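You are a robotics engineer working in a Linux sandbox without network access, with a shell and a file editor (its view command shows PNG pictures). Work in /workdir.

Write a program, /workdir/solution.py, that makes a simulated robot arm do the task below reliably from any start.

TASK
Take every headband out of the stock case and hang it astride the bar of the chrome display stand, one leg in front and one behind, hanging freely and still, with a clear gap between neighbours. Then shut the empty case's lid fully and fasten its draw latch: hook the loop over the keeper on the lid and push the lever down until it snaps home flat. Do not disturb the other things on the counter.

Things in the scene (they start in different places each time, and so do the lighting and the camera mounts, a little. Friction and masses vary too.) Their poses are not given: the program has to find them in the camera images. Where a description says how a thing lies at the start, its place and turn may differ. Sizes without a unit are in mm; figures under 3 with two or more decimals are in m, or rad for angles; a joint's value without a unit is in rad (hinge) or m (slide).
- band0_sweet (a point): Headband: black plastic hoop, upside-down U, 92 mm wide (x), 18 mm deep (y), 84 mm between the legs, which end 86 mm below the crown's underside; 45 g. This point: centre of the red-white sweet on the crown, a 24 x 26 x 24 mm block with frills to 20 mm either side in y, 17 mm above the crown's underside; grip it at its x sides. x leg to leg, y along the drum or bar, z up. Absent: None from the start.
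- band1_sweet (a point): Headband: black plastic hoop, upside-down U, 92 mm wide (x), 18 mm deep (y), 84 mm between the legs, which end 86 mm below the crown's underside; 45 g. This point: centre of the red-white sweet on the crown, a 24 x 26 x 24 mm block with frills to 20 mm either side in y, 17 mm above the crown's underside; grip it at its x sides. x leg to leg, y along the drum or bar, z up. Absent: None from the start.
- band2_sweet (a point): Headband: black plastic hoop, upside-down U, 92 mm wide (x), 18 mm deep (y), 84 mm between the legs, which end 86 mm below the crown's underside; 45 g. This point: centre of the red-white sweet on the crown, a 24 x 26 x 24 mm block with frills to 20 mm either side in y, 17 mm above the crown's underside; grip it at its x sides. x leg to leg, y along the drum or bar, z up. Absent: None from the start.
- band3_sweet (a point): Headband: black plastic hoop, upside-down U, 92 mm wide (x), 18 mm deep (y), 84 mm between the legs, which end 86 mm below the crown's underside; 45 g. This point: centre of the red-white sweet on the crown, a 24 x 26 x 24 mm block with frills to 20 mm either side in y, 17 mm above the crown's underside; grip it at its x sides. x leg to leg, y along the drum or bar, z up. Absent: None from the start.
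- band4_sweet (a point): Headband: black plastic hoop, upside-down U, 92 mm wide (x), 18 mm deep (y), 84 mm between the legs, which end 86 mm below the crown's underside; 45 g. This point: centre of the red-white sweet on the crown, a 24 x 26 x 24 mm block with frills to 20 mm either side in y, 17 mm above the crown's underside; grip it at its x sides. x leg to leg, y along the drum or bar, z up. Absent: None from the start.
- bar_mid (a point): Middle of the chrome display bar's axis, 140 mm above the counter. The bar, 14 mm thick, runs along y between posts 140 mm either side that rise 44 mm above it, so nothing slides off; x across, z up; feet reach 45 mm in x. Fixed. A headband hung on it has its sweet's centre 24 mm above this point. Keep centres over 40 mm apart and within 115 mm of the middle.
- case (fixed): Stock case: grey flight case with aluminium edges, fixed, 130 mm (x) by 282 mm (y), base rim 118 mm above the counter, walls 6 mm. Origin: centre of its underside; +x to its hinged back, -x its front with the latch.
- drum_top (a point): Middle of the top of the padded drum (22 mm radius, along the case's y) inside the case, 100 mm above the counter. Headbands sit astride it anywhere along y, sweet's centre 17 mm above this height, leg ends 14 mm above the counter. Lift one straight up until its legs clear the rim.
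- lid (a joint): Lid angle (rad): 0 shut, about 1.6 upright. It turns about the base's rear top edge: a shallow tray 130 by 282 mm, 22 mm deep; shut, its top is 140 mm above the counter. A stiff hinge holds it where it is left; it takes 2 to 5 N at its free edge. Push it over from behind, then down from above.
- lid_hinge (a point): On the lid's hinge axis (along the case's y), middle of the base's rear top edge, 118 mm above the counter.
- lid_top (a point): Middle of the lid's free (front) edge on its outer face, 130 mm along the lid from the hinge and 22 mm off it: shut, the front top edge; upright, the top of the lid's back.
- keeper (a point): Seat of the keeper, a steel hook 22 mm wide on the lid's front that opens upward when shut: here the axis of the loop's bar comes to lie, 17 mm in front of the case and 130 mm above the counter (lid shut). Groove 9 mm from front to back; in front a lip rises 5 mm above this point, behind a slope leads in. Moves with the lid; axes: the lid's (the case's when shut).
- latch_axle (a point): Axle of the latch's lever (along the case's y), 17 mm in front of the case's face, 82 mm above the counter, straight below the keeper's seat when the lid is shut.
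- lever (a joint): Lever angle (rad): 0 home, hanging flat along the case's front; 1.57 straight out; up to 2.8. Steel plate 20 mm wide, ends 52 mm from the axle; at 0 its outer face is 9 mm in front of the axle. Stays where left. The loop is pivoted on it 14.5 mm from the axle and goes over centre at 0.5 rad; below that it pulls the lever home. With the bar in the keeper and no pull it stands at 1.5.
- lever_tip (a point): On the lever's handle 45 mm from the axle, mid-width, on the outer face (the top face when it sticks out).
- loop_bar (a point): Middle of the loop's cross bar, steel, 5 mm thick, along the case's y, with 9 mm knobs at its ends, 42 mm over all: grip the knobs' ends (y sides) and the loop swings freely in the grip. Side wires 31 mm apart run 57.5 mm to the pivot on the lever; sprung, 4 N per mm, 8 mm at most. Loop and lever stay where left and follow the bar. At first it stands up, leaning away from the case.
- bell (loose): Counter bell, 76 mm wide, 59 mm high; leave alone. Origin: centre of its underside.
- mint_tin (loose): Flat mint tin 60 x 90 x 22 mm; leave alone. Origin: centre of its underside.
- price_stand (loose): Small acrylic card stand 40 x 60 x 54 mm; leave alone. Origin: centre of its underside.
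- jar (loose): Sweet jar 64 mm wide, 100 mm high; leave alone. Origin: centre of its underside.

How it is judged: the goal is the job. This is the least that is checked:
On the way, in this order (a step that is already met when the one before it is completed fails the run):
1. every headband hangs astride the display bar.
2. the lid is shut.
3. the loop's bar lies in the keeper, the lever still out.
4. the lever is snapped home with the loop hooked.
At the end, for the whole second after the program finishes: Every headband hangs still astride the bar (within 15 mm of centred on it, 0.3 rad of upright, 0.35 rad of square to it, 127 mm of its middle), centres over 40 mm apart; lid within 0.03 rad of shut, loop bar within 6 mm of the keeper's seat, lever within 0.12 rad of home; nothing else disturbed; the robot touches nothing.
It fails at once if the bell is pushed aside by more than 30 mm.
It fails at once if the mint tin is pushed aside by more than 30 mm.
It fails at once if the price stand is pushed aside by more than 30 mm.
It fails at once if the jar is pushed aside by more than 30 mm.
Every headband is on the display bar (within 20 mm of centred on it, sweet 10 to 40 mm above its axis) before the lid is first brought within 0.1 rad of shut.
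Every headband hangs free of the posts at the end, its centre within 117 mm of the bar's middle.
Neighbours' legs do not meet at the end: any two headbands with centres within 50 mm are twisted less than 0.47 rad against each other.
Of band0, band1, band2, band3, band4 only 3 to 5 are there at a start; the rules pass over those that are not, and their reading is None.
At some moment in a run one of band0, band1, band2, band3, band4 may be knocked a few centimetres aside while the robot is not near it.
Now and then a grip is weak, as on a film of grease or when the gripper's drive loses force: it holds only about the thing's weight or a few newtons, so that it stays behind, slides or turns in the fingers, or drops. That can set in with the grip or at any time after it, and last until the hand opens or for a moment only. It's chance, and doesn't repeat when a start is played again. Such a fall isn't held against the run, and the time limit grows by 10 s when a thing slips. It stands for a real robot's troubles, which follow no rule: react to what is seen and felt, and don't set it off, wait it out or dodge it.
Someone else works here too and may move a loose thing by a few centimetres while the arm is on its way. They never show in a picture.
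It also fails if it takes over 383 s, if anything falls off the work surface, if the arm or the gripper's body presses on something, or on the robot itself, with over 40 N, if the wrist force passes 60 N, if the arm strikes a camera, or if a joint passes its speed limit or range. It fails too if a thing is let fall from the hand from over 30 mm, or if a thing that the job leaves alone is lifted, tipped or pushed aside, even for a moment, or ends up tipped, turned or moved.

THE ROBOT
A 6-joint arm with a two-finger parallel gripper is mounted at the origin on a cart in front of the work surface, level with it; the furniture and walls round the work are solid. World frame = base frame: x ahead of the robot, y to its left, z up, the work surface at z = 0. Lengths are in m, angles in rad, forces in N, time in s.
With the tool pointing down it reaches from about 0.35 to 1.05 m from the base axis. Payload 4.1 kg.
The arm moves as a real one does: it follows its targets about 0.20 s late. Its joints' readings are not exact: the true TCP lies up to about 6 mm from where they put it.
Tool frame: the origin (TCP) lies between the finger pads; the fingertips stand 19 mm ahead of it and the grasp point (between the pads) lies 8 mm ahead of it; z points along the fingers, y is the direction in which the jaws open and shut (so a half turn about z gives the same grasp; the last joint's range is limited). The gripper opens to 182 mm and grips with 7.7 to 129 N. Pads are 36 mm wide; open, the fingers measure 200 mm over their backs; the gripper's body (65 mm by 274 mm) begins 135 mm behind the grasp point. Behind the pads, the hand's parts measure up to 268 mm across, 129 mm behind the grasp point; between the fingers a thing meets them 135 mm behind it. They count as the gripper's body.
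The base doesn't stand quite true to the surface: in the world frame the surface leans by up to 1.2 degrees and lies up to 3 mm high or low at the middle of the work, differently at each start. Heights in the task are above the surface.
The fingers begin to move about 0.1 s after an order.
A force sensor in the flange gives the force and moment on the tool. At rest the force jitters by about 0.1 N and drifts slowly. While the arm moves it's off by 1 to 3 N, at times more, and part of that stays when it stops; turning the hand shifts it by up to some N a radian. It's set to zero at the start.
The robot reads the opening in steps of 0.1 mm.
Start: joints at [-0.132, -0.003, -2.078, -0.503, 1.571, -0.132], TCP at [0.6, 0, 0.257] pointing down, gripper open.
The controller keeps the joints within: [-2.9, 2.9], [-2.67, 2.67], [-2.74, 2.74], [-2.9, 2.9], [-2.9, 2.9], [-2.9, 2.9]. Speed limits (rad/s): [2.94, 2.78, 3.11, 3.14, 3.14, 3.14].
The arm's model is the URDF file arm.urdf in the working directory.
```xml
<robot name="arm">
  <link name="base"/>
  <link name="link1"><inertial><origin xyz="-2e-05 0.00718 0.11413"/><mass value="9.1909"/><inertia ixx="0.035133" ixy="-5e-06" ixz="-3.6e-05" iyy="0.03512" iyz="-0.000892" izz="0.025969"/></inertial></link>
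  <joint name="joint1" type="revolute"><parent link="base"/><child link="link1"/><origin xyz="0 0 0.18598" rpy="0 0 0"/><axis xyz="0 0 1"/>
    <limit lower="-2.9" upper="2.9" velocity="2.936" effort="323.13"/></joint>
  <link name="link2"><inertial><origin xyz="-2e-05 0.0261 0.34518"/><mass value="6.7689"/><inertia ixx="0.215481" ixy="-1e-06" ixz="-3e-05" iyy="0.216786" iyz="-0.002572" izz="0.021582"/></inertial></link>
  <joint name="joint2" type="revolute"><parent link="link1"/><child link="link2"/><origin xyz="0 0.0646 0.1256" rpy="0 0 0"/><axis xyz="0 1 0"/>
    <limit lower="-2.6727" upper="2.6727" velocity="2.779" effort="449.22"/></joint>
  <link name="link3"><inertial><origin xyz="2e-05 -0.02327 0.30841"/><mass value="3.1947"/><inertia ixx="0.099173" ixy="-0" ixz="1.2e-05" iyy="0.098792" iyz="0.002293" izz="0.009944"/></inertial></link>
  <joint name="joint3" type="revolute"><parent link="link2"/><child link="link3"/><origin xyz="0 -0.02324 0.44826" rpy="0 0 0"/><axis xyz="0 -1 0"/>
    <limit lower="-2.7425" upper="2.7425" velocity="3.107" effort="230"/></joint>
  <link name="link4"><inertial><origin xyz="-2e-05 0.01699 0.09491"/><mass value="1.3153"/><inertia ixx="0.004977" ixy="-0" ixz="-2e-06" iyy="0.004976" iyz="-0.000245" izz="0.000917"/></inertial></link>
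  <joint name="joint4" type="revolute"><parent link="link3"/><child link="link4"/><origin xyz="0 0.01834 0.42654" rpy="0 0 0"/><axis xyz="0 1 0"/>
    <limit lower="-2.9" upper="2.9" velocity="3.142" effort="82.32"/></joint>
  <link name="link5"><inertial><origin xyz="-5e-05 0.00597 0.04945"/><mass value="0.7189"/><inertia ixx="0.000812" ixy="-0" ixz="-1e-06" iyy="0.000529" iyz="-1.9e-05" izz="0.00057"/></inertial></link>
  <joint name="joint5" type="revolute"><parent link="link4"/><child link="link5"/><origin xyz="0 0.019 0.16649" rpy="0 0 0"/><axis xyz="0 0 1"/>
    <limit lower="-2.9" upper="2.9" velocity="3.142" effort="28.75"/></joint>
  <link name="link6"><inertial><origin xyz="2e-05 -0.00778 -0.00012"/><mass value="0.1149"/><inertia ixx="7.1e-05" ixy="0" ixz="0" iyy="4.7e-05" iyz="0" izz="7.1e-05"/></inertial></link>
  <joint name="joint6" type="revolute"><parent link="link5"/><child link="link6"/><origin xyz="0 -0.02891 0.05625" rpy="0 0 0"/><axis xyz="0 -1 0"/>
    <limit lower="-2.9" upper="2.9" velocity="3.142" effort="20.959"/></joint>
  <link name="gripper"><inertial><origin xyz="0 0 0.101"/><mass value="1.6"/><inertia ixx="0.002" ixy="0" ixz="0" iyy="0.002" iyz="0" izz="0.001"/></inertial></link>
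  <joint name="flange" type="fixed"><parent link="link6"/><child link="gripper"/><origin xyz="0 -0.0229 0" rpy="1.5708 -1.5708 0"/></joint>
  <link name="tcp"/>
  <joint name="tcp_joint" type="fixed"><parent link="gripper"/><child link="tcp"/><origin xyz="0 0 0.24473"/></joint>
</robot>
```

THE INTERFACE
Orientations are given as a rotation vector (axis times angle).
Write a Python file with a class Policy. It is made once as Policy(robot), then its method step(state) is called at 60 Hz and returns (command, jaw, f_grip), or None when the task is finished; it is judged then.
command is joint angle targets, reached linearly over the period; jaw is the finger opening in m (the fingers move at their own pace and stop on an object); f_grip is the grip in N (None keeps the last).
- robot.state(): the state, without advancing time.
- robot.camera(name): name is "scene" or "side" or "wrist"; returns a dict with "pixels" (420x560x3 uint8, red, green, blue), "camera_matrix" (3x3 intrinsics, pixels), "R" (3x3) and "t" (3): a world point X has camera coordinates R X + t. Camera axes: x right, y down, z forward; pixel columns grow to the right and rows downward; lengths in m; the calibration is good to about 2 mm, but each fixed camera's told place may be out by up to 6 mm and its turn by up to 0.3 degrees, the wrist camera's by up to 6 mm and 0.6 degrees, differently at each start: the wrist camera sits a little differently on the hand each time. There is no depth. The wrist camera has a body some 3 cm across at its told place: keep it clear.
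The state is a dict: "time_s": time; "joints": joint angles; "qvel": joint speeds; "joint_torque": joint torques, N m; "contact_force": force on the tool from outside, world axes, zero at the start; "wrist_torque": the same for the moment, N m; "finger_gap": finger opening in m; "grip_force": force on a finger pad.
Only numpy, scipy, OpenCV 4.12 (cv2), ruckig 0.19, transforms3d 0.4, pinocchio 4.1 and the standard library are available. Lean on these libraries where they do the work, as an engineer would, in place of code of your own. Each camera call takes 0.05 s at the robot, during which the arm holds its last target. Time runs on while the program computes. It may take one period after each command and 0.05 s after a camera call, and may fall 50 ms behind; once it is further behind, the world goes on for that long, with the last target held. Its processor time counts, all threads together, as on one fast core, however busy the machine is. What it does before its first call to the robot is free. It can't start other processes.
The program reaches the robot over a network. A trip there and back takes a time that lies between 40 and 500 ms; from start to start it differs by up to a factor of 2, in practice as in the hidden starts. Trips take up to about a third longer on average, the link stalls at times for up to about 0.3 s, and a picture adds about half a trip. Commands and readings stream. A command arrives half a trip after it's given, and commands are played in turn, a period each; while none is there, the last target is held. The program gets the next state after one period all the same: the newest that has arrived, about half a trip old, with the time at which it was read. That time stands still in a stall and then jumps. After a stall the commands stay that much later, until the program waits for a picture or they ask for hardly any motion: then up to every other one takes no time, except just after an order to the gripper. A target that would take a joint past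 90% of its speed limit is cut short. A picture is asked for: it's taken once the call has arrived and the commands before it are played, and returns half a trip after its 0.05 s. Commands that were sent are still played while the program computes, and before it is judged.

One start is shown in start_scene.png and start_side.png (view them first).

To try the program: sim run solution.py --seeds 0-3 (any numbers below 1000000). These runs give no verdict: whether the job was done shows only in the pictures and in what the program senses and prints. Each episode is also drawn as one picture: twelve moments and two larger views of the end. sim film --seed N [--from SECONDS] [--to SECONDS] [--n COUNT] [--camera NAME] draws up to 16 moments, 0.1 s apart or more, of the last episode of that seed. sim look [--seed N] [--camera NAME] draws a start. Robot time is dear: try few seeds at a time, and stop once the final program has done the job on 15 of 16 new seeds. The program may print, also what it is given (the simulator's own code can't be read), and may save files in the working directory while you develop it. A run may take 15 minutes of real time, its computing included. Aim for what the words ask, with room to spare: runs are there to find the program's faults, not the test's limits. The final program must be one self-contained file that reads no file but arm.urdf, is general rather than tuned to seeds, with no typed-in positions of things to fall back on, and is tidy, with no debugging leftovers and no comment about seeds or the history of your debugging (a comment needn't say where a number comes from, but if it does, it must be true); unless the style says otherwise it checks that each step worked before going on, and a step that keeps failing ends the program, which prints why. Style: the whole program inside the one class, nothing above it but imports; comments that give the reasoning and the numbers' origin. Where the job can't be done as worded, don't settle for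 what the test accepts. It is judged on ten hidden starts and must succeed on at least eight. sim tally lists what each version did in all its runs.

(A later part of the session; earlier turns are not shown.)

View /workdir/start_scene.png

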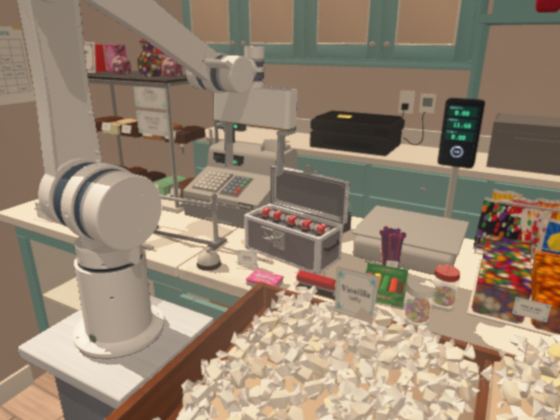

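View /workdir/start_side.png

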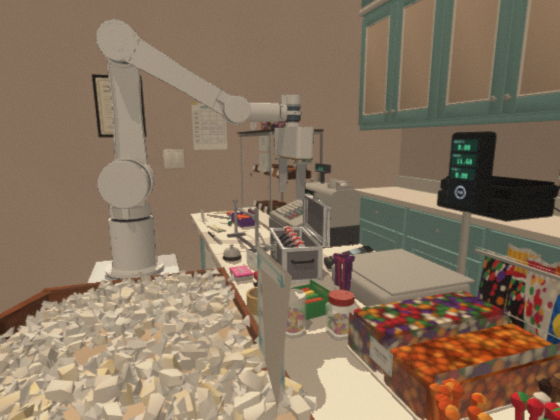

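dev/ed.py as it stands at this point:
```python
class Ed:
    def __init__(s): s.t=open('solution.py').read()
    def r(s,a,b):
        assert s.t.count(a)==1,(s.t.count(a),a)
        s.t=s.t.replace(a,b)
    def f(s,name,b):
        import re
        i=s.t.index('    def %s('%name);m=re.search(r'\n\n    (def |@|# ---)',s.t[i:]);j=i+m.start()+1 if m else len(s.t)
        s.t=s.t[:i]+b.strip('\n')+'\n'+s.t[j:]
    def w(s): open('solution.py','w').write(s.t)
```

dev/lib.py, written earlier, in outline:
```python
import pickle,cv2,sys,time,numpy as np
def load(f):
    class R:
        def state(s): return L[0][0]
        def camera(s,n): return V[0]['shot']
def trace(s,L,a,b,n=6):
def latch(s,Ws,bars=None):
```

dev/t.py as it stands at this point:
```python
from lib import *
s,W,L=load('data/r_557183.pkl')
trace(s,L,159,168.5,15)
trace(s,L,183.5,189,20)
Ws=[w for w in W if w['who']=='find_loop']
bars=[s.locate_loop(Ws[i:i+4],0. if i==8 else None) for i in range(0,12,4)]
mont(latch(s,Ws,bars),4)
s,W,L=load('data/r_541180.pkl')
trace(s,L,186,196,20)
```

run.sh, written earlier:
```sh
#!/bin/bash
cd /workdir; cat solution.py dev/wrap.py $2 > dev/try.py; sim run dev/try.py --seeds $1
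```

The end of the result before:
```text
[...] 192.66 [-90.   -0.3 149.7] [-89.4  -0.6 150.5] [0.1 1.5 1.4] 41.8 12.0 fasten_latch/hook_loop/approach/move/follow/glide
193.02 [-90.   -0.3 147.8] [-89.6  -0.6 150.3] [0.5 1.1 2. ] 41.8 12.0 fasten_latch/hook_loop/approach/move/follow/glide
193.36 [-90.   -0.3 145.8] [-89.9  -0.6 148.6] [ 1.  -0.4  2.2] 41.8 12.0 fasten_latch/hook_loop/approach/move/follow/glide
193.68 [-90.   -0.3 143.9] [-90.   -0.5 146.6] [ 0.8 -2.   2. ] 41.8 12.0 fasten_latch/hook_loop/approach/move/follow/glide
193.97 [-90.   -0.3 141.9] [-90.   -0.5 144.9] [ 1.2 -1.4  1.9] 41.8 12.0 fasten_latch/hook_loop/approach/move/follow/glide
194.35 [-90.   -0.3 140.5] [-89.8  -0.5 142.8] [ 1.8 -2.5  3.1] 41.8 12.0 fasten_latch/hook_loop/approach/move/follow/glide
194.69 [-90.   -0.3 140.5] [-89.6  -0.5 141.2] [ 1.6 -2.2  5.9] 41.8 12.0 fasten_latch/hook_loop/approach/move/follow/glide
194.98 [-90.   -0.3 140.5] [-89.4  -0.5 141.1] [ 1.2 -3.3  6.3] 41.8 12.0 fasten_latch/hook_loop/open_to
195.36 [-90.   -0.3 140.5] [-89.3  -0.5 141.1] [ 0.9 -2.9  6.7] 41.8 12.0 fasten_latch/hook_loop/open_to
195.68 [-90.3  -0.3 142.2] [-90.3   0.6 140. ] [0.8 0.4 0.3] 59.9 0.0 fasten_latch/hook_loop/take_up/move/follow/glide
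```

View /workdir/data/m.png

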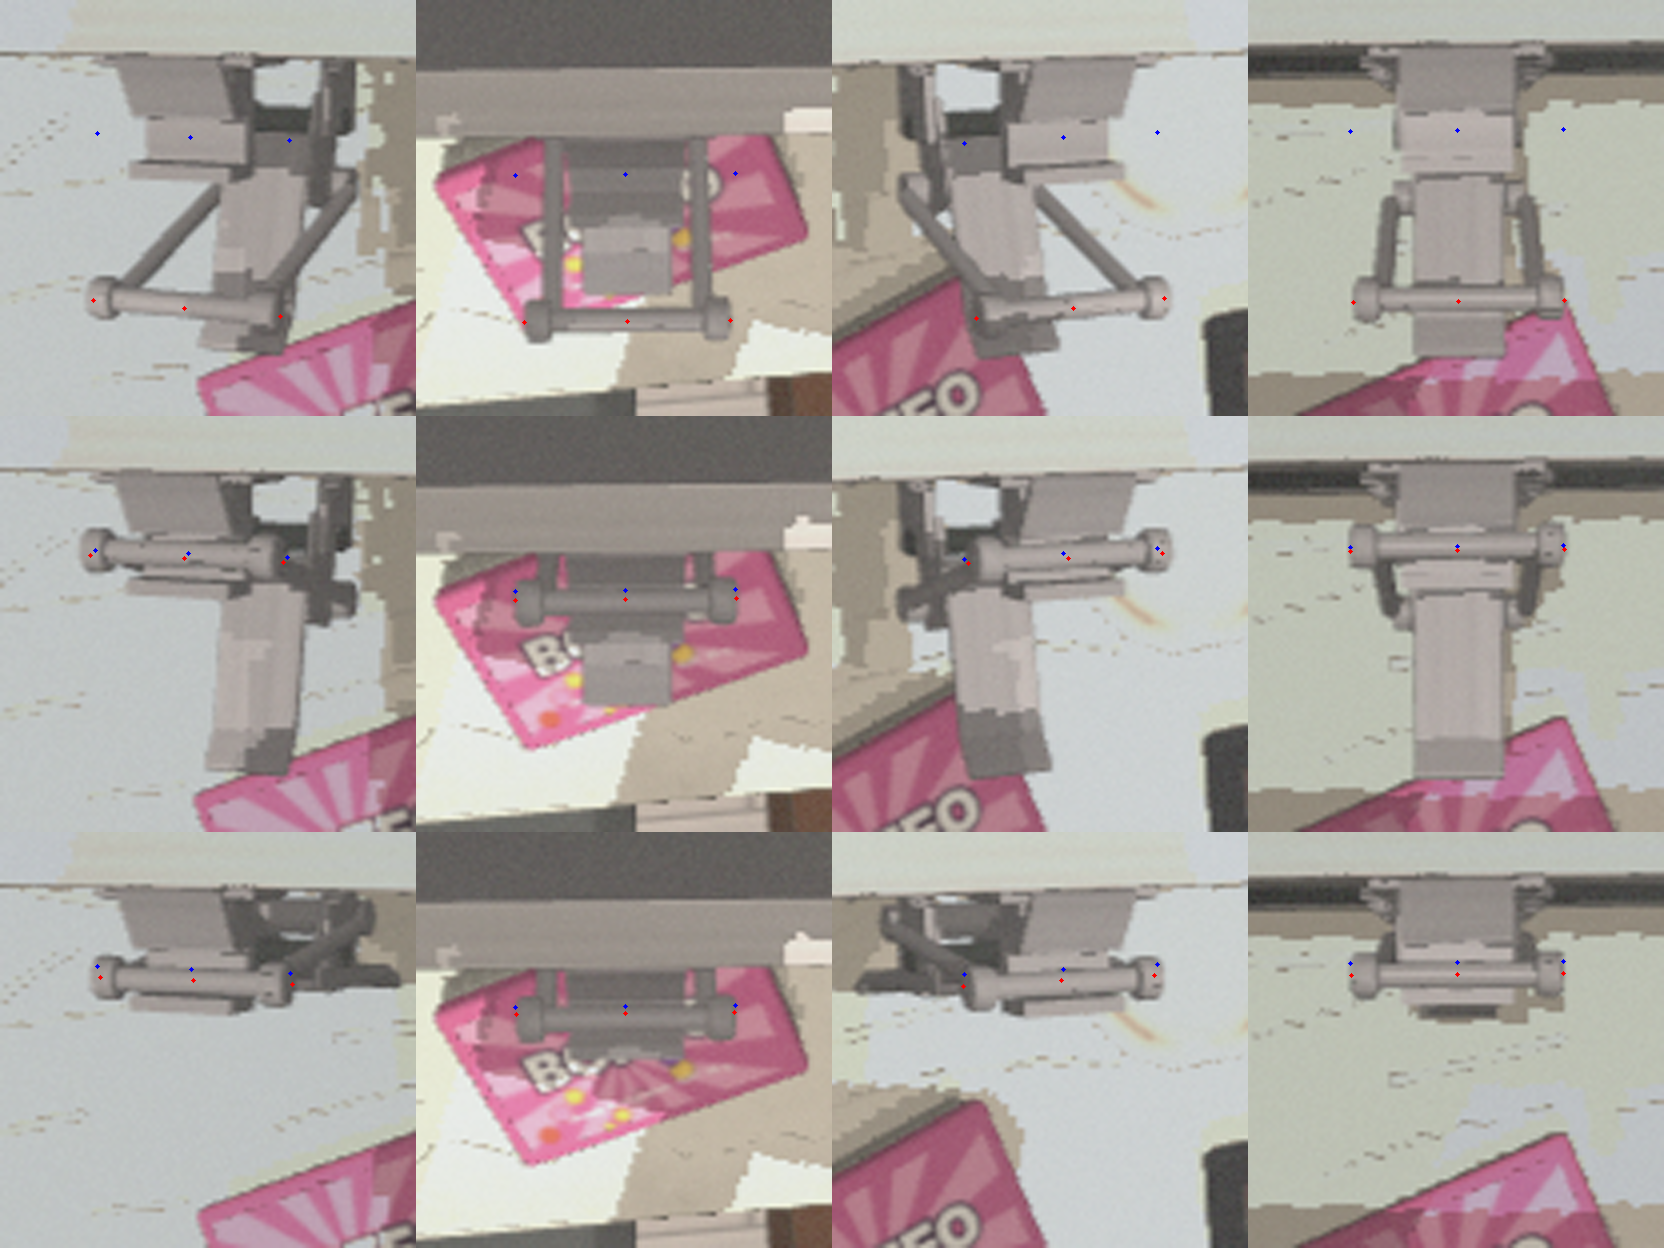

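```bash
cd /workdir; cat > dev/e.py <<'E'
from ed import *
e=Ed()
e.r("""        edges = [((-.131, -.13, z), (-.131, .13, z), 0., 0) for z in (0, .023)]
        edges += [((-.125, y, z), (-.02, y, z), 0., 0) for y in (-.142, .142) for z in (0, .023)]
""","""        edges = [((-.131, -.13, 0), (-.131, .13, 0), 0., 0)] + [((-.125, y, 0), (-.02, y, 0), 0., 0) for y in (-.142, .142)]
""")
e.r("way + [(0, .0605)]","way + [(.015, .0605)]")
e.r("""                    yield from self.take_up(holder(0, .0485))
                    yield from self.approach(holder(0, .0485), .006, 12)
""","""                    for _ in range(2):
                        yield from self.take_up(holder(.02, .049))
                    yield from self.approach(holder(.02, .049), .005, 12)
""")
e.r("self.on_lever(angle, .04, .009)","self.on_lever(angle, .035, .009)")
e.r("self.on_lever(0., .04, .009)","self.on_lever(0., .035, .009)")
e.r("astype(np.float32) / 32) ** 6)","astype(np.float32) / self.black) ** 8)")
e.r("        self.touched = np.eye(4)\n","        self.touched = np.eye(4)\n        self.black = 32.\n")
e.r("""        self.count = len(self.stock)
""","""        self.count = len(self.stock)
        crowns = np.array([self.hoop()[self.hoop()[:, 2] > -.05] * (1, .5, 1) + p for p in self.stock])
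        self.black = 9 + float(np.median(self.lookup(views[5]["rgb"].max(2), self.project(self.to_camera(views[5], self.CASE), crowns))))
""")
e.r("lid at {self.lid:.2f} rad\", seen)","lid at {self.lid:.2f} rad\", np.array(seen), self.black)")
e.w()
E
python3 dev/e.py; dev/run.sh 6-9
```

```text
seed 6: ran (80.01 s, 3.57 s of it while the program computed)
  peaks (forces smoothed over 0.04 s; joint_speed as a share of its limit): {'wrist_N': 5.32, 'joint_speed': 0.48}; upsets: ['band0 knocked at 20.5 s']
  printed:
    [0.1169 0.1171 0.118  0.1182]
    4 headbands in the case, lid at 1.60 rad [5.4375 3.2857] 22.0
    case 28 [0.001  0.0565 0.117 ] 0.01 3
      grip [ 0.06   -0.     -0.9982 -0.0007 -0.      0.0117]
      in hand 41 0.024087 [ 0.      0.7941  0.7941 -0.03  ]
      release lean 0.15
      hung 0.03999999999999995 [array([0.0001, 0.0396, 0.164 ])]
    case 52 [ 0.0002 -0.0037  0.117 ] -0.02 2
      grip [ 0.2377 -0.     -0.9713 -0.0033 -0.      0.0135]
      in hand 66 0.024975 [ 0.002   0.8279  0.8279 -0.12  ]
      release lean 0.0
      hung -0.008000000000000035 [array([-0.0029, -0.0083,  0.164 ])]
    case 77 [ 0.0005 -0.0434  0.117 ] 0.03 1
    Stopped: a headband lies where the hand cannot grip it
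    PEAKS []
    data/r_540171.pkl [  -1.2    0.1    6.5    6.4    1.9    6.2   -0.     1.    -2.3    4.5    1.5    8.2   13.7    1.4  540.7 -171.8    1.  -203.8  470.8  290.     4.3 -200.4]
seed 7: ran (202.49 s, 2.95 s of it while the program computed)
  peaks (forces smoothed over 0.04 s; joint_speed as a share of its limit): {'wrist_N': 14.53, 'joint_speed': 0.49}; upsets: ['band2 knocked at 34.1 s']
  printed:
    [0.117  0.1179 0.1181 0.1185]
    4 headbands in the case, lid at 1.55 rad [5.5469 3.5952] 21.0
    case 25 [0.0003 0.1097 0.117 ] -0.02 3
      grip [ 0.1197  0.     -0.9928 -0.0015  0.      0.0124]
      in hand 37 0.025308 [ 0.      0.8461  0.8461 -0.06  ]
      release lean 0.15
      hung 0.03999999999999995 [array([-0.0017,  0.0394,  0.164 ])]
    case 48 [0.0001 0.0565 0.117 ] -0.01 2
      grip [ 0.1197 -0.     -0.9928 -0.0015  0.      0.0124]
      in hand 60 0.025308 [ 0.      0.8383  0.8383 -0.06  ]
      release lean 0.0
      hung -0.008000000000000035 [array([-0.0013, -0.0089,  0.164 ])]
    case 71 [ 0.0003 -0.0028  0.117 ] -0.05 1
      grip [ 0.2377  0.     -0.9713 -0.0033  0.      0.0135]
      in hand 83 0.024975 [ 0.002   0.8233  0.8233 -0.09  ]
      release lean 0.0
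      hung -0.05600000000000002 [array([-0.0019, -0.0559,  0.164 ])]
    case 93 [ 0.0005 -0.0489  0.117 ] 0.01 0
      grip [ 0.1197  0.     -0.9928 -0.0015 -0.      0.0124]
      in hand 106 0.025419 [ 0.      0.8287  0.8287 -0.06  ]
      release lean 0.0
      hung -0.104 [array([-0.0012, -0.1046,  0.164 ])]
    bar 117 [-0.0006 -0.0015 -0.002  -0.0011] [ 0.0401 -0.009  -0.0558 -0.104 ] [-0.01 -0.01 -0.01 -0.01] [-0.0009 -0.0013 -0.002  -0.0016]
    lid True True 0.14046914940916913
    loop 143 [-0.1237  0.      0.128 ] 0.44713173972235787 1.7711718002295385
      side -0.000115053668007062 0.041847
    loop 169 [-0.083   0.      0.1315] 0.24784580866495767 1.5848896149864515
    lever True -0.00026570465876708804
    loop 194 [-0.0845  0.      0.1295] 0.22181304295857748 1.369394849255559
    bar 200 [-0.0006 -0.0014 -0.0018 -0.0015] [ 0.0402 -0.0089 -0.0558 -0.1041] [ 0.   -0.01 -0.01 -0.01] [-0.0005 -0.0014 -0.0021 -0.0019]
    Done: headbands hung, lid shut, latch fastened
    PEAKS [(9.9, 134.125, 'shut_lid/move/follow/glide'), (16.8, 151.75, 'fasten_latch/hook_loop/take_up/settle'), (11.9, 152.0083, 'fasten_latch/hook_loop/take_up/settle'), (12.4, 183.7833, 'fasten_latch/push_lever/move/follow')]
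    data/r_557150.pkl [   3.4    1.4    3.8    8.1   -4.6    9.4   -0.     1.2   -3.2    3.8    0.9    9.2  -12.7   15.2  557.8 -150.3    1.5  -41.9  508.8  279.2    8.   146.2]
seed 8: ran (211.87 s, 2.83 s of it while the program computed)
  peaks (forces smoothed over 0.04 s; joint_speed as a share of its limit): {'wrist_N': 13.58, 'joint_speed': 0.49}; upsets: ['band4 knocked at 16.1 s']
  printed:
    [0.1172 0.1174 0.118  0.1182]
    4 headbands in the case, lid at 1.55 rad [5.7188 4.4286] 25.0
    case 27 [0.0017 0.1183 0.117 ] -0.06 2
      grip [ 0.1197  0.     -0.9928 -0.0015 -0.008   0.0124]
      in hand 40 0.025419 [ 0.      0.7538  0.7538 -0.03  ]
      release lean 0.0
      hung 0.09 [array([-0.0027,  0.0896,  0.164 ])]
    case 50 [-0.0006  0.0483  0.117 ] 0.0 2
      grip [ 0.0899  0.     -0.996  -0.0011  0.      0.012 ]
      in hand 64 0.024864 [ 0.      0.8145  0.8145 -0.09  ]
      release lean 0.0
      hung 0.03 [array([-0.0018,  0.0297,  0.164 ])]
    case 74 [0.0003 0.0037 0.117 ] -0.01 1
      grip [ 0.2377  0.     -0.9713 -0.0033  0.      0.0135]
      in hand 87 0.024975 [ 0.002   0.8004  0.8004 -0.09  ]
      release lean 0.0
      hung -0.03 [array([-0.0033, -0.0305,  0.164 ])]
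    case 97 [-0.0006 -0.1113  0.117 ] -0.02 0
      grip [ 0.1197  0.     -0.9928 -0.0015  0.      0.0124]
      in hand 111 0.025197 [ 0.      0.8092  0.8092 -0.09  ]
      release lean 0.0
      hung -0.09 [array([-0.0009, -0.0904,  0.164 ])]
    bar 122 [-0.0022 -0.0017 -0.0022 -0.0016] [ 0.0904  0.03   -0.0305 -0.0903] [ 0.01 -0.01 -0.01 -0.01] [-0.0023 -0.0017 -0.0021 -0.0019]
    lid True True 0.14062184090959567
    loop 148 [-0.111   0.      0.1353] 0.3703855938381619 1.9085852611619882
      side -0.00021221424709239888 0.041847
    loop 175 [-0.083  0.     0.131] 0.2124327156278822 1.5402654813284928
    lever True -0.0007688664091305558
    loop 204 [-0.0838  0.      0.131 ] 0.22997673352559408 1.5268728903681241
    bar 210 [-0.0022 -0.0016 -0.0021 -0.0017] [ 0.0906  0.0299 -0.0305 -0.0903] [ 0.03  0.   -0.01 -0.01] [-0.0022 -0.0017 -0.002  -0.0018]
    Done: headbands hung, lid shut, latch fastened
    PEAKS [(10.3, 10.3917, 'survey/look/settle/wait'), (10.1, 12.325, 'survey/look/travel/follow'), (9.5, 38.55, 'hang_all/transfer/carry_to_bar/look'), (9.4, 46.6, 'hang_all/transfer/carry_to_bar/look'), (9.1, 62.6667, 'hang_all/transfer/carry_to_bar/look'), (15.0, 139.2583, 'shut_lid/move/follow/glide'), (11.3, 157.625, 'fasten_latch/hook_loop/follow/glide')]
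    data/r_548200.pkl [   3.2   -0.5    3.4   -3.4   -4.     4.6    0.     1.8   -2.7    4.7    1.7    7.7    6.7   -1.9  548.8 -200.8   -1.4 -386.7  469.1  148.8   -1.2 -163.1]
seed 9: ran (254.93 s, 3.56 s of it while the program computed)
  peaks (forces smoothed over 0.04 s; joint_speed as a share of its limit): {'wrist_N': 5.76, 'joint_speed': 0.53}; upsets: ['band3 knocked at 47.4 s']
  printed:
    [0.1202 0.1193 0.1192 0.1197]
    4 headbands in the case, lid at 1.59 rad [5.1875 3.5595] 46.0
    case 27 [-0.0003  0.0557  0.117 ] 0.03 3
      grip [ 0.06    0.     -0.9982 -0.0007  0.      0.0117]
      in hand 40 0.024531 [ 0.      0.2257  0.2257 -0.12  ]
      release lean 0.0
      hung 0.09 [array([0.0027, 0.1103, 0.164 ])]
    case 52 [-0.0001  0.0019  0.117 ] 0.01 2
      grip [ 0.2377 -0.     -0.9713 -0.0033 -0.      0.0135]
      in hand 66 0.024864 [ 0.002   0.1853  0.1853 -0.12  ]
      release lean 0.0
      hung 0.03 [array([-0.0019,  0.0309,  0.164 ])]
    case 77 [-0.0012 -0.0496  0.117 ] 0.02 1
      grip [ 0.06   -0.     -0.9982 -0.0007  0.      0.0117]
      in hand 90 0.02442 [ 0.      0.1866  0.1866 -0.09  ]
      release lean 0.0
      hung -0.03 [array([-0.001 , -0.0289,  0.164 ])]
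    case 102 [-0.001  -0.1072  0.117 ] -0.02 0
      grip [ 0.06    0.     -0.9982 -0.0007  0.      0.0117]
      in hand 115 0.02442 [ 0.     0.219  0.219 -0.06 ]
      release lean 0.0
      hung -0.09 [array([-0.0011, -0.089 ,  0.164 ])]
    search [np.float64(-0.08898483712564967), np.float64(0.030197687802302003)] [] [array([0.4408, 0.3669, 0.167 ]), array([0.4669, 0.2286, 0.1673])]
    fallen [[-0.8295 -0.5569 -0.0424  0.4668]
     [ 0.4644 -0.7298  0.5017  0.2285]
     [-0.3104  0.3965  0.864   0.1672]
     [ 0.      0.      0.      1.    ]] 0.2730383750719902
    A headband did not reach the bar; looking for it
    search [np.float64(0.030211888391534242)] [] [array([0.4793, 0.1704, 0.1677]), array([0.4409, 0.3669, 0.1671]), array([0.467 , 0.2286, 0.1673])]
    fallen [[ 0.9777 -0.2099 -0.0064  0.479 ]
     [ 0.2098  0.9777 -0.0027  0.1701]
     [ 0.0068  0.0013  1.      0.1671]
     [ 0.      0.      0.      1.    ]] 0.283841304289989
    A headband did not reach the bar; looking for it
    search [np.float64(0.030108917405413077), np.float64(-0.029478133844067417)] [] [array([0.4793, 0.1705, 0.1677]), array([0.441 , 0.3668, 0.1672])]
    fallen [[-0.9791  0.2032 -0.0086  0.4789]
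     [-0.2032 -0.9791 -0.0064  0.1701]
     [-0.0097 -0.0045  0.9999  0.1671]
     [ 0.      0.      0.      1.    ]] 0.2818765395726913
    A headband did not reach the bar; looking for it
    search [np.float64(0.03016231871245867)] [] [array([0.4793, 0.1704, 0.1676]), array([0.4409, 0.3669, 0.1673]), array([0.467 , 0.2286, 0.1673])]
    fallen [[-0.533   0.8237  0.1935  0.479 ]
     [-0.7916 -0.4047 -0.4578  0.1701]
     [-0.2988 -0.3971  0.8678  0.1673]
     [ 0.      0.      0.      1.    ]] 0.2218342805520082
    A headband did not reach the bar; looking for it
    search [np.float64(0.030163013315252646), np.float64(-0.029526165008149946)] [] [array([0.4793, 0.1703, 0.1678]), array([0.4409, 0.367 , 0.1671])]
    fallen [[-0.979   0.2037 -0.0102  0.4789]
     [-0.2037 -0.979   0.0017  0.1701]
     [-0.0096  0.0037  0.9999  0.1675]
     [ 0.      0.      0.      1.    ]] 0.2864417540721404
    A headband did not reach the bar; looking for it
    Stopped: the headbands could not all be hung
    PEAKS []
    data/r_554204.pkl [  -1.3   -0.1    4.2    2.5   -2.4   -2.9   -0.     0.5   -2.9    4.1    0.4   10.     9.1   -7.   554.9 -204.4   -1.7   63.3  460.1  256.5   -2.9  205.6]
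seed 6 drawn, picture: /workdir/pics/film_17_6.png
seed 7 drawn, picture: /workdir/pics/film_17_7.png
seed 8 drawn, picture: /workdir/pics/film_17_8.png
seed 9 drawn, picture: /workdir/pics/film_17_9.png
4 run
```

```bash
cd /workdir; cat > dev/t.py <<'E'
from lib import *
s,W,L=load('data/r_554204.pkl')
T=[w for w in W if w['who']=='tidy_bar']
for w in T: print(np.array(s.sweets_along(w,s.stand,.164))*1e3)
def bl(w):
    im=cv2.resize(w['rgb'][:340],None,fx=2,fy=2)
    for p,z,h in s.red_blobs(w): cv2.polylines(im,[h*2],True,(0,255,0))
    return im
mont([overlay(s,W[i]) for i in (4,5,6,7)]+[bl(w) for w in T[:2]],2)
print(T[1]['rgb'][100:130:2,276])
s,W,L=load('data/r_540171.pkl');s.hung=[];s.q=L[-1][1]
B=s.case@s.pose(.0005,-.0434,.117,.03);P=s.obstacles()
print(np.array(s.sweets_along(W[-1],s.case,.117))*1e3)
for lean in np.arange(0,.45,.03):
    g=s.hand(B,(0,0,0),1.57,lean,(0,0,.011+.012*lean));print(round(lean,2),round(s.clearance(g,P)*1e3,1),s.reachable(g),s.solve(g))
s,W,L=load('data/r_557150.pkl');trace(s,L,149,157,20)
E
python3 dev/t.py
```

View /workdir/data/m.png

```text
[[  3.  112.3 164. ]
 [ -1.1  30.3 164. ]
 [  0.1 -30.3 164. ]
 [  0.3 -90.7 164. ]]
[[  1.9 112.5 164. ]
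 [ -1.9  29.7 164. ]
 [ -0.7 -91.  164. ]]
[[148 147 136]
 [149 148 135]
 [149 148 138]
 [137 135 125]
 [152 144 128]
 [156 149 133]
 [158 149 135]
 [120  98  87]
 [130  55  49]
 [150  61  54]
 [160  64  56]
 [158  86  78]
 [163  64  59]
 [165  67  59]
 [155  79  70]]
[[  0.5 -43.4 117. ]
 [  0.5 -70.2 117. ]]
0.0 -2.7 True [-0.5  0.2 -2.3 -0.9  1.6 -1.9]
0.03 -2.7 True [-0.5  0.2 -2.3 -0.9  1.6 -1.9]
0.06 -2.7 True [-0.5  0.2 -2.3 -1.   1.6 -1.9]
0.09 -2.7 True [-0.5  0.2 -2.3 -1.   1.6 -1.9]
0.12 -2.7 True [-0.5  0.2 -2.4 -1.1  1.6 -1.9]
0.15 -2.3 True [-0.5  0.2 -2.4 -1.1  1.6 -1.9]
0.18 0.5 True [-0.6  0.2 -2.4 -1.2  1.6 -1.9]
0.21 4.0 True [-0.6  0.2 -2.4 -1.2  1.6 -1.9]
0.24 7.6 True [-0.6  0.2 -2.5 -1.3  1.7 -2. ]
0.27 11.3 True [-0.6  0.2 -2.5 -1.4  1.7 -2. ]
0.3 11.5 True [-0.6  0.2 -2.5 -1.4  1.7 -2. ]
0.33 11.7 True [-0.6  0.2 -2.5 -1.5  1.7 -2. ]
0.36 11.8 True [-0.6  0.3 -2.5 -1.6  1.7 -2. ]
0.39 11.4 True [-0.6  0.3 -2.6 -1.6  1.7 -2. ]
0.42 11.0 True [-0.6  0.3 -2.6 -1.7  1.7 -2. ]
0.45 10.6 True [-0.6  0.3 -2.6 -1.8  1.8 -2. ]
149.01 [-122.7   -0.1  143.9] [-131.6    0.6  137.8] [-1.7 -8.7  0.2] 41.8 12.0 fasten_latch/hook_loop/follow/glide
149.31 [-116.7   -0.1  146.8] [-127.     0.8  140.5] [-2.2 -7.1 -0.7] 41.8 12.0 fasten_latch/hook_loop/follow/glide
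149.68 [-111.2   -0.1  148.7] [-120.5    1.   143.6] [-1.  -6.8 -2.3] 41.8 12.0 fasten_latch/hook_loop/follow/glide
150.02 [-110.5   -0.1  148.9] [-114.8    1.   145.6] [-1.6 -6.4 -2.2] 41.8 12.0 fasten_latch/hook_loop/follow/glide
150.34 [-105.4   -0.1  150.5] [-113.3    1.   146. ] [-1.5 -6.8 -1.9] 41.8 12.0 fasten_latch/hook_loop/follow/glide
150.68 [-98.8  -0.1 151.9] [-109.2    1.   147.3] [-1.8 -6.5 -2. ] 41.8 12.0 fasten_latch/hook_loop/follow/glide
151.01 [-92.4  -0.1 152.5] [-103.     1.   148.7] [-2.1 -7.  -2.2] 41.8 12.0 fasten_latch/hook_loop/follow/glide
151.34 [-90.9  -0.1 152.4] [-96.5   1.  149.4] [-1.6 -7.1 -1.5] 41.8 12.0 fasten_latch/hook_loop/take_up/move/follow/glide
151.67 [-90.9  -0.1 150. ] [-94.1   1.1 149.2] [-1.8 -8.1 -0.3] 41.8 12.0 fasten_latch/hook_loop/take_up/settle/wait
152.01 [-90.9  -0.1 150. ] [-93.1   0.8 148.3] [ 4.7 -3.5 10.3] 41.8 12.0 fasten_latch/hook_loop/take_up/settle/wait
152.35 [-90.9  -0.1 150. ] [-93.1   0.7 148.2] [ 4.3 -3.1  9.8] 41.8 12.0 fasten_latch/hook_loop/take_up/settle
152.68 [-90.9  -0.1 150. ] [-93.1   0.7 148.3] [ 4.3 -3.1  9.9] 41.8 12.0 fasten_latch/hook_loop/take_up/settle
153.01 [-90.9  -0.1 150. ] [-93.1   0.7 148.3] [ 4.4 -3.   9.8] 41.8 12.0 fasten_latch/hook_loop/take_up/settle
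153.34 [-90.9  -0.1 150. ] [-93.1   0.7 148.3] [ 4.3 -3.2  9.8] 41.8 12.0 fasten_latch/hook_loop/take_up/settle
153.68 [-90.9  -0.1 147.5] [-93.1   0.7 148.3] [ 4.5 -3.2  9.8] 41.8 12.0 fasten_latch/hook_loop/take_up/move/follow/glide
154.01 [-90.9  -0.1 147.5] [-92.2   0.5 146.8] [ 6.6 -0.5  3.9] 41.8 12.0 fasten_latch/hook_loop/take_up/settle/wait
154.34 [-90.9  -0.1 147.5] [-92.1   0.5 146.5] [ 5.6 -0.4  2.9] 41.8 12.0 fasten_latch/hook_loop/take_up/settle
154.68 [-90.9  -0.1 147.5] [-92.1   0.5 146.5] [ 5.7 -0.5  3. ] 41.8 12.0 fasten_latch/hook_loop/take_up/settle
155.01 [-90.9  -0.1 147.5] [-92.1   0.5 146.5] [ 5.6 -0.4  2.9] 41.8 12.0 fasten_latch/hook_loop/take_up/settle
155.35 [-90.9  -0.1 147.5] [-92.1   0.5 146.5] [ 5.5 -0.3  3. ] 41.8 12.0 fasten_latch/hook_loop/take_up/settle
155.68 [-90.9  -0.1 147.1] [-92.1   0.5 146.4] [ 5.7 -0.4  3. ] 41.8 12.0 fasten_latch/hook_loop/approach/move/follow/glide
156.02 [-91.   -0.1 145.4] [-92.    0.5 146.2] [2.5 0.3 1.9] 41.8 12.0 fasten_latch/hook_loop/approach/move/follow/glide
156.34 [-91.   -0.1 143.8] [-91.    0.5 145.4] [-1.4 -1.3  0.8] 41.8 12.0 fasten_latch/hook_loop/approach/move/follow/glide
156.68 [-91.   -0.1 142.1] [-89.8   0.2 144.8] [-0.7  3.7  1. ] 41.8 12.0 fasten_latch/hook_loop/approach/move/follow/glide
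```

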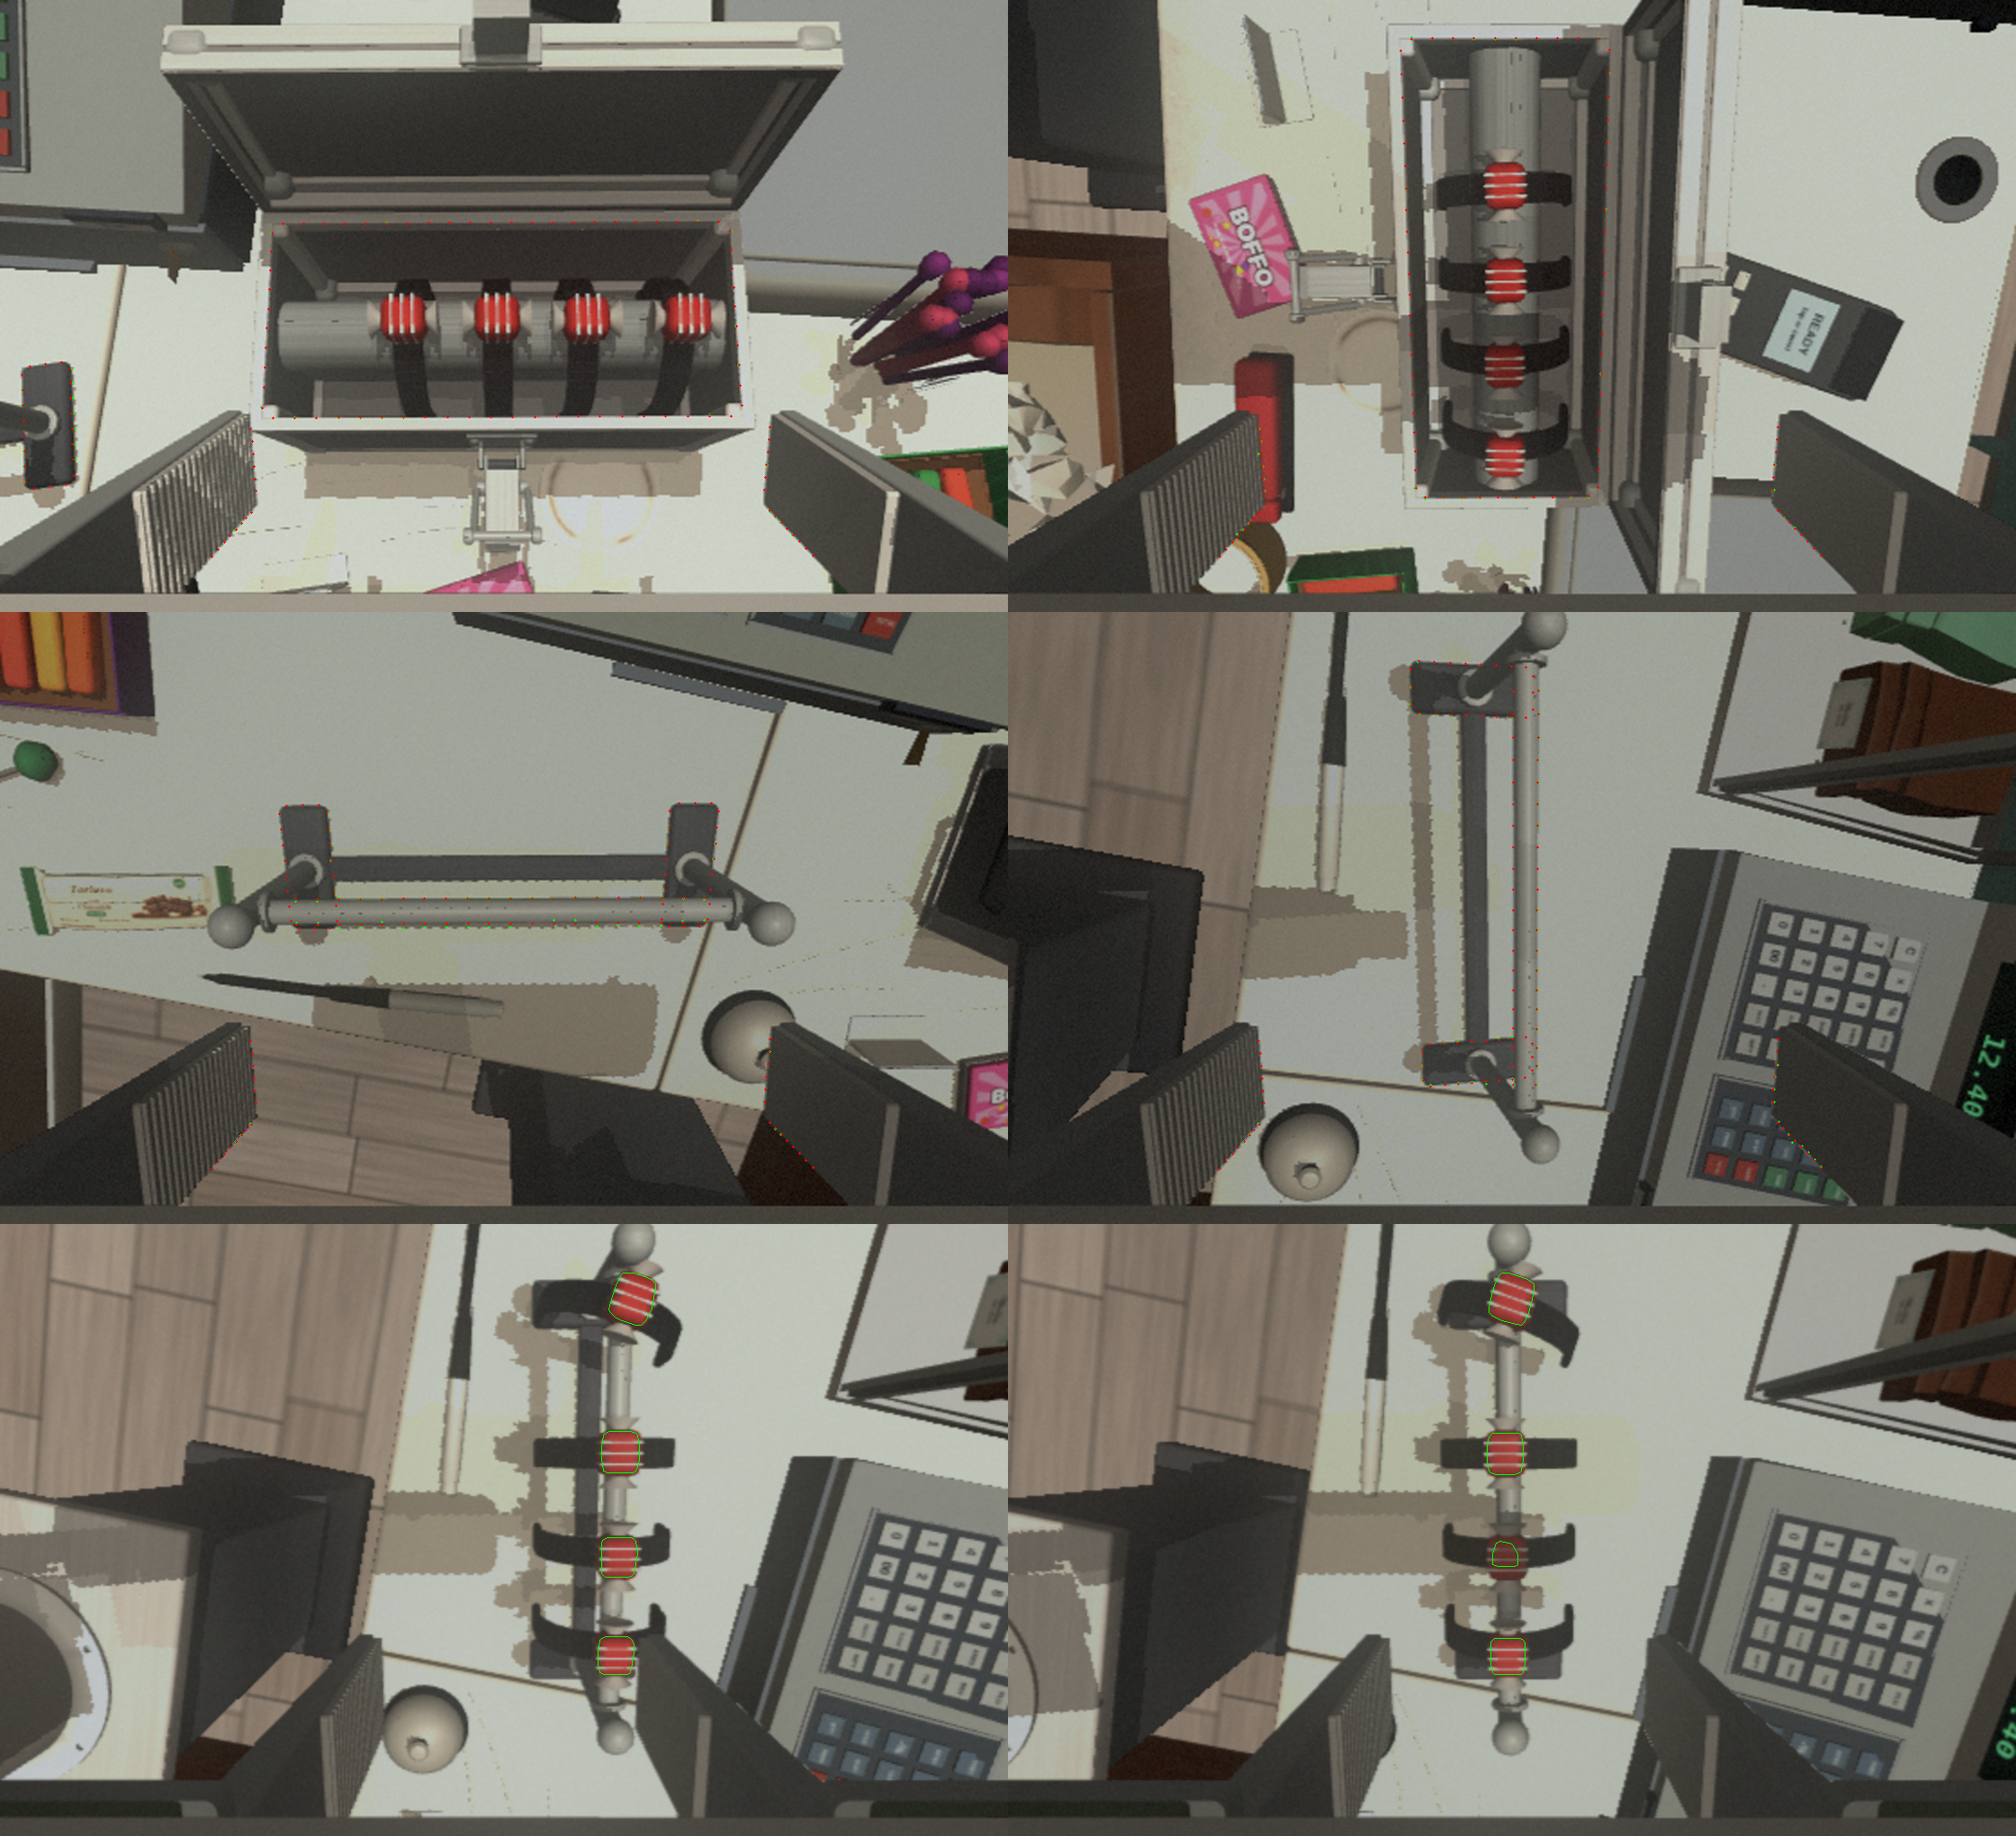

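```bash
cd /workdir; rm data/r_547176.pkl; cat > dev/t.py <<'E'
from lib import *
import glob
for f in sorted(glob.glob('data/r_*')):
    s,W,L=load(f);o=[]
    for w in W:
        if w['who'] in ('next_in_case','tidy_bar'):
            fr,h=(s.case,.117) if w['who'][0]=='n' else (s.stand,.164)
            H=s.hoop();P=np.array([H[H[:,2]>-.05]*(1,.5,1)+p for p in s.sweets_along(w,fr,h)])
            m=cv2.GaussianBlur(w['grey'],(0,0),1.)
            o.append([np.percentile(m[:300],.05),*np.percentile(s.lookup(m,s.project(s.to_camera(w,fr),P)),(50,90)),np.percentile(m[:300],10)])
    print(f,np.array(o).round().astype(int)[:7].tolist())
    print('   ',s.est*1e3)
    V=[w for w in W if w['who'] not in('find_loop',)][:32]
    pts=lambda:np.array([s.fk(s.solve(T)-s.est[s.JOINTS])[:3,3]*1e3 for T in (s.hand(s.case,s.SEAT),s.hand(s.case,(0,.1,.13),1.57),s.hand(s.stand,(0,.1,.17),1.57),s.hand(s.stand,(0,-.1,.17),1.57))])
    a=pts();s.fit(V,(4,3,2));print('   ',s.est*1e3,'\n   ',(a-pts()).ravel())
    print('   ',np.array([s.apply(np.linalg.inv(s.stand),p)[2] for p in s.triangulate([w for w in W if w['who'] in('tidy_bar','find_fallen')][:7])])*1e3)
E
OPENBLAS_NUM_THREADS=1 python3 dev/t.py
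```

```text
data/r_540171.pkl [[6, 13, 22, 33], [5, 11, 18, 33], [5, 15, 19, 35]]
    [  -1.2    0.1    6.5    6.4    1.9    6.2   -0.     1.    -2.3    4.5    1.5    8.2   13.7    1.4  540.7 -171.8    1.  -203.8  470.8  290.     4.3 -200.4]
    [  -1.    -0.2    6.5    7.6    1.3    5.9   -0.     1.5   -1.8    4.2   -1.    10.1   13.9    4.7  540.4 -173.1    1.3 -207.   471.8  288.6    3.9 -204.2] 
    [ 0.2  0.7 -0.3  0.1  1.1 -0.5 -0.7  1.6  0.1 -0.2  1.3  0.8]
    []
data/r_541180.pkl [[8, 21, 34, 35], [9, 24, 36, 38], [11, 21, 32, 37], [11, 19, 31, 37], [12, 14, 20, 36], [10, 21, 57, 52], [11, 21, 108, 54]]
    [  -0.9    5.9    1.3   -2.2    0.3    3.3    0.     0.9   -2.2    4.9    1.9    7.6   -0.8   15.8  541.7 -180.5   -1.6 -404.5  451.3  241.6    5.9 -227.5]
    [  -0.8    5.4    1.2   -0.9   -0.2    2.2    0.     2.2   -1.6    3.9   -0.9    9.7   -2.6   17.3  541.6 -182.4   -2.  -408.   452.2  240.     4.7 -232. ] 
    [ 0.2  0.8  0.4  0.2  1.3 -0.  -0.3  1.5  0.8  0.4  1.   1.3]
    [166.4 126.7 135.  165.7 164.9 166.4 165.9]
data/r_548200.pkl [[6, 14, 22, 34], [7, 19, 25, 35], [10, 14, 23, 36], [12, 17, 25, 36], [9, 21, 60, 49], [10, 19, 65, 53], [10, 21, 58, 49]]
    [   3.2   -0.5    3.4   -3.4   -4.     4.6    0.     1.8   -2.7    4.7    1.7    7.7    6.7   -1.9  548.8 -200.8   -1.4 -386.7  469.1  148.8   -1.2 -163.1]
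    [   3.4   -0.9    3.2   -2.1   -4.8    4.1    0.     1.8   -1.7    3.6   -1.8   10.8    6.3   -1.6  548.9 -203.2   -0.9 -391.2  470.7  146.6   -0.9 -167.5] 
    [ 0.1  0.8  0.3  0.1  1.4  0.2 -0.8  1.6  0.5 -0.3  1.1  0.6]
    [163.8 165.5 128.9 136.1 164.3 164.3]
data/r_554204.pkl [[14, 37, 43, 48], [14, 37, 42, 51], [8, 37, 43, 52], [6, 40, 44, 50], [26, 58, 170, 55], [17, 56, 90, 49]]
    [  -1.3   -0.1    4.2    2.5   -2.4   -2.9   -0.     0.5   -2.9    4.1    0.4   10.     9.1   -7.   554.9 -204.4   -1.7   63.3  460.1  256.5   -2.9  205.6]
    [  -1.4   -0.3    4.2    1.8   -2.1   -3.2   -0.     0.9   -2.7    3.7   -1.2   12.2   10.7   -5.6  554.6 -205.3   -1.5   61.6  460.5  255.5   -4.   204.1] 
    [ 0.   0.5 -0.4 -0.   0.6 -0.4 -0.5  0.9  0.8 -0.3  0.9  1.2]
    [170.8 169.8 170.6 170.8]
data/r_557150.pkl [[6, 13, 25, 33], [7, 12, 22, 34], [6, 9, 12, 31], [6, 11, 14, 33], [7, 14, 54, 37], [2, 13, 42, 33], [6, 14, 56, 37]]
    [   3.4    1.4    3.8    8.1   -4.6    9.4   -0.     1.2   -3.2    3.8    0.9    9.2  -12.7   15.2  557.8 -150.3    1.5  -41.9  508.8  279.2    8.   146.2]
    [   3.2    1.1    3.6    8.4   -4.1    8.8   -0.     1.6   -2.6    3.6   -0.9   11.2  -10.5   17.6  557.4 -151.4    1.4  -43.8  509.4  277.9    7.4  144. ] 
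    [ 0.1  0.6 -0.   0.1  0.8 -0.1 -0.6  1.4  0.5 -0.3  1.2  1. ]
    [162.5 164.3 165.2 164.2]
data/r_557183.pkl [[18, 28, 35, 36], [16, 26, 37, 37], [20, 28, 32, 38], [22, 30, 34, 41], [28, 40, 60, 51], [8, 38, 75, 49], [28, 40, 60, 51]]
    [   1.     4.    -1.7    8.9   -0.2    6.6   -0.     0.9   -2.3    4.4    0.6    9.3    8.6   -4.2  557.3 -183.1    2.3 -103.9  506.6  306.5    1.2 -165.9]
    [   1.     3.6   -1.8    9.4   -0.4    5.8   -0.     1.7   -1.8    3.9   -1.1   10.6   10.9   -1.1  557.  -184.     2.  -105.6  507.2  305.6    0.7 -167.7] 
    [ 0.1  0.6  0.   0.   0.8 -0.1 -0.6  1.2  0.2 -0.3  1.   0.8]
    [169.1 166.1 168.2 168.7]
data/r_557213.pkl []
    [  -0.6    0.9    5.1    3.7    6.2    5.2    0.     4.    -2.     4.5    3.3    7.4  -19.2    3.9  557.7 -213.3   -3.8    4.9  504.4  123.    -2.2 -205.1]
    [   0.     0.8    4.8    4.8    4.     5.3    0.     2.3   -1.2    4.9   -0.7    9.7  -21.     5.5  556.9 -215.3   -1.5   -1.6  505.4  121.4   -1.2 -209.2] 
    [ 0.9  0.3 -1.   0.6  0.9 -1.2 -0.2  1.   0.1  0.2  0.6  0.3]
    []
data/r_561174.pkl [[6, 13, 18, 33], [4, 10, 15, 46], [6, 14, 23, 34], [7, 17, 24, 35], [6, 14, 24, 33], [8, 15, 20, 31], [2, 13, 176, 46]]
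    [   0.3   -2.9    0.7   -2.9   -3.7    3.3   -0.     1.8   -2.1    5.4    2.     7.6   -6.6    9.5  561.9 -174.8   -1.3 -265.6  457.2  272.9    3.9 -221.6]
    [   0.2   -3.4    0.6   -2.6   -3.3    2.1   -0.     1.    -2.2    4.5   -0.8   10.1   -8.6   13.5  560.9 -176.2   -0.7 -269.   458.3  271.4    4.7 -226. ] 
    [ 1.2  0.7  0.   1.1  1.1 -0.4 -0.5  1.8 -0.6  0.2  1.4  0.2]
    [ 59.2 165.  164.8 165.7]
```

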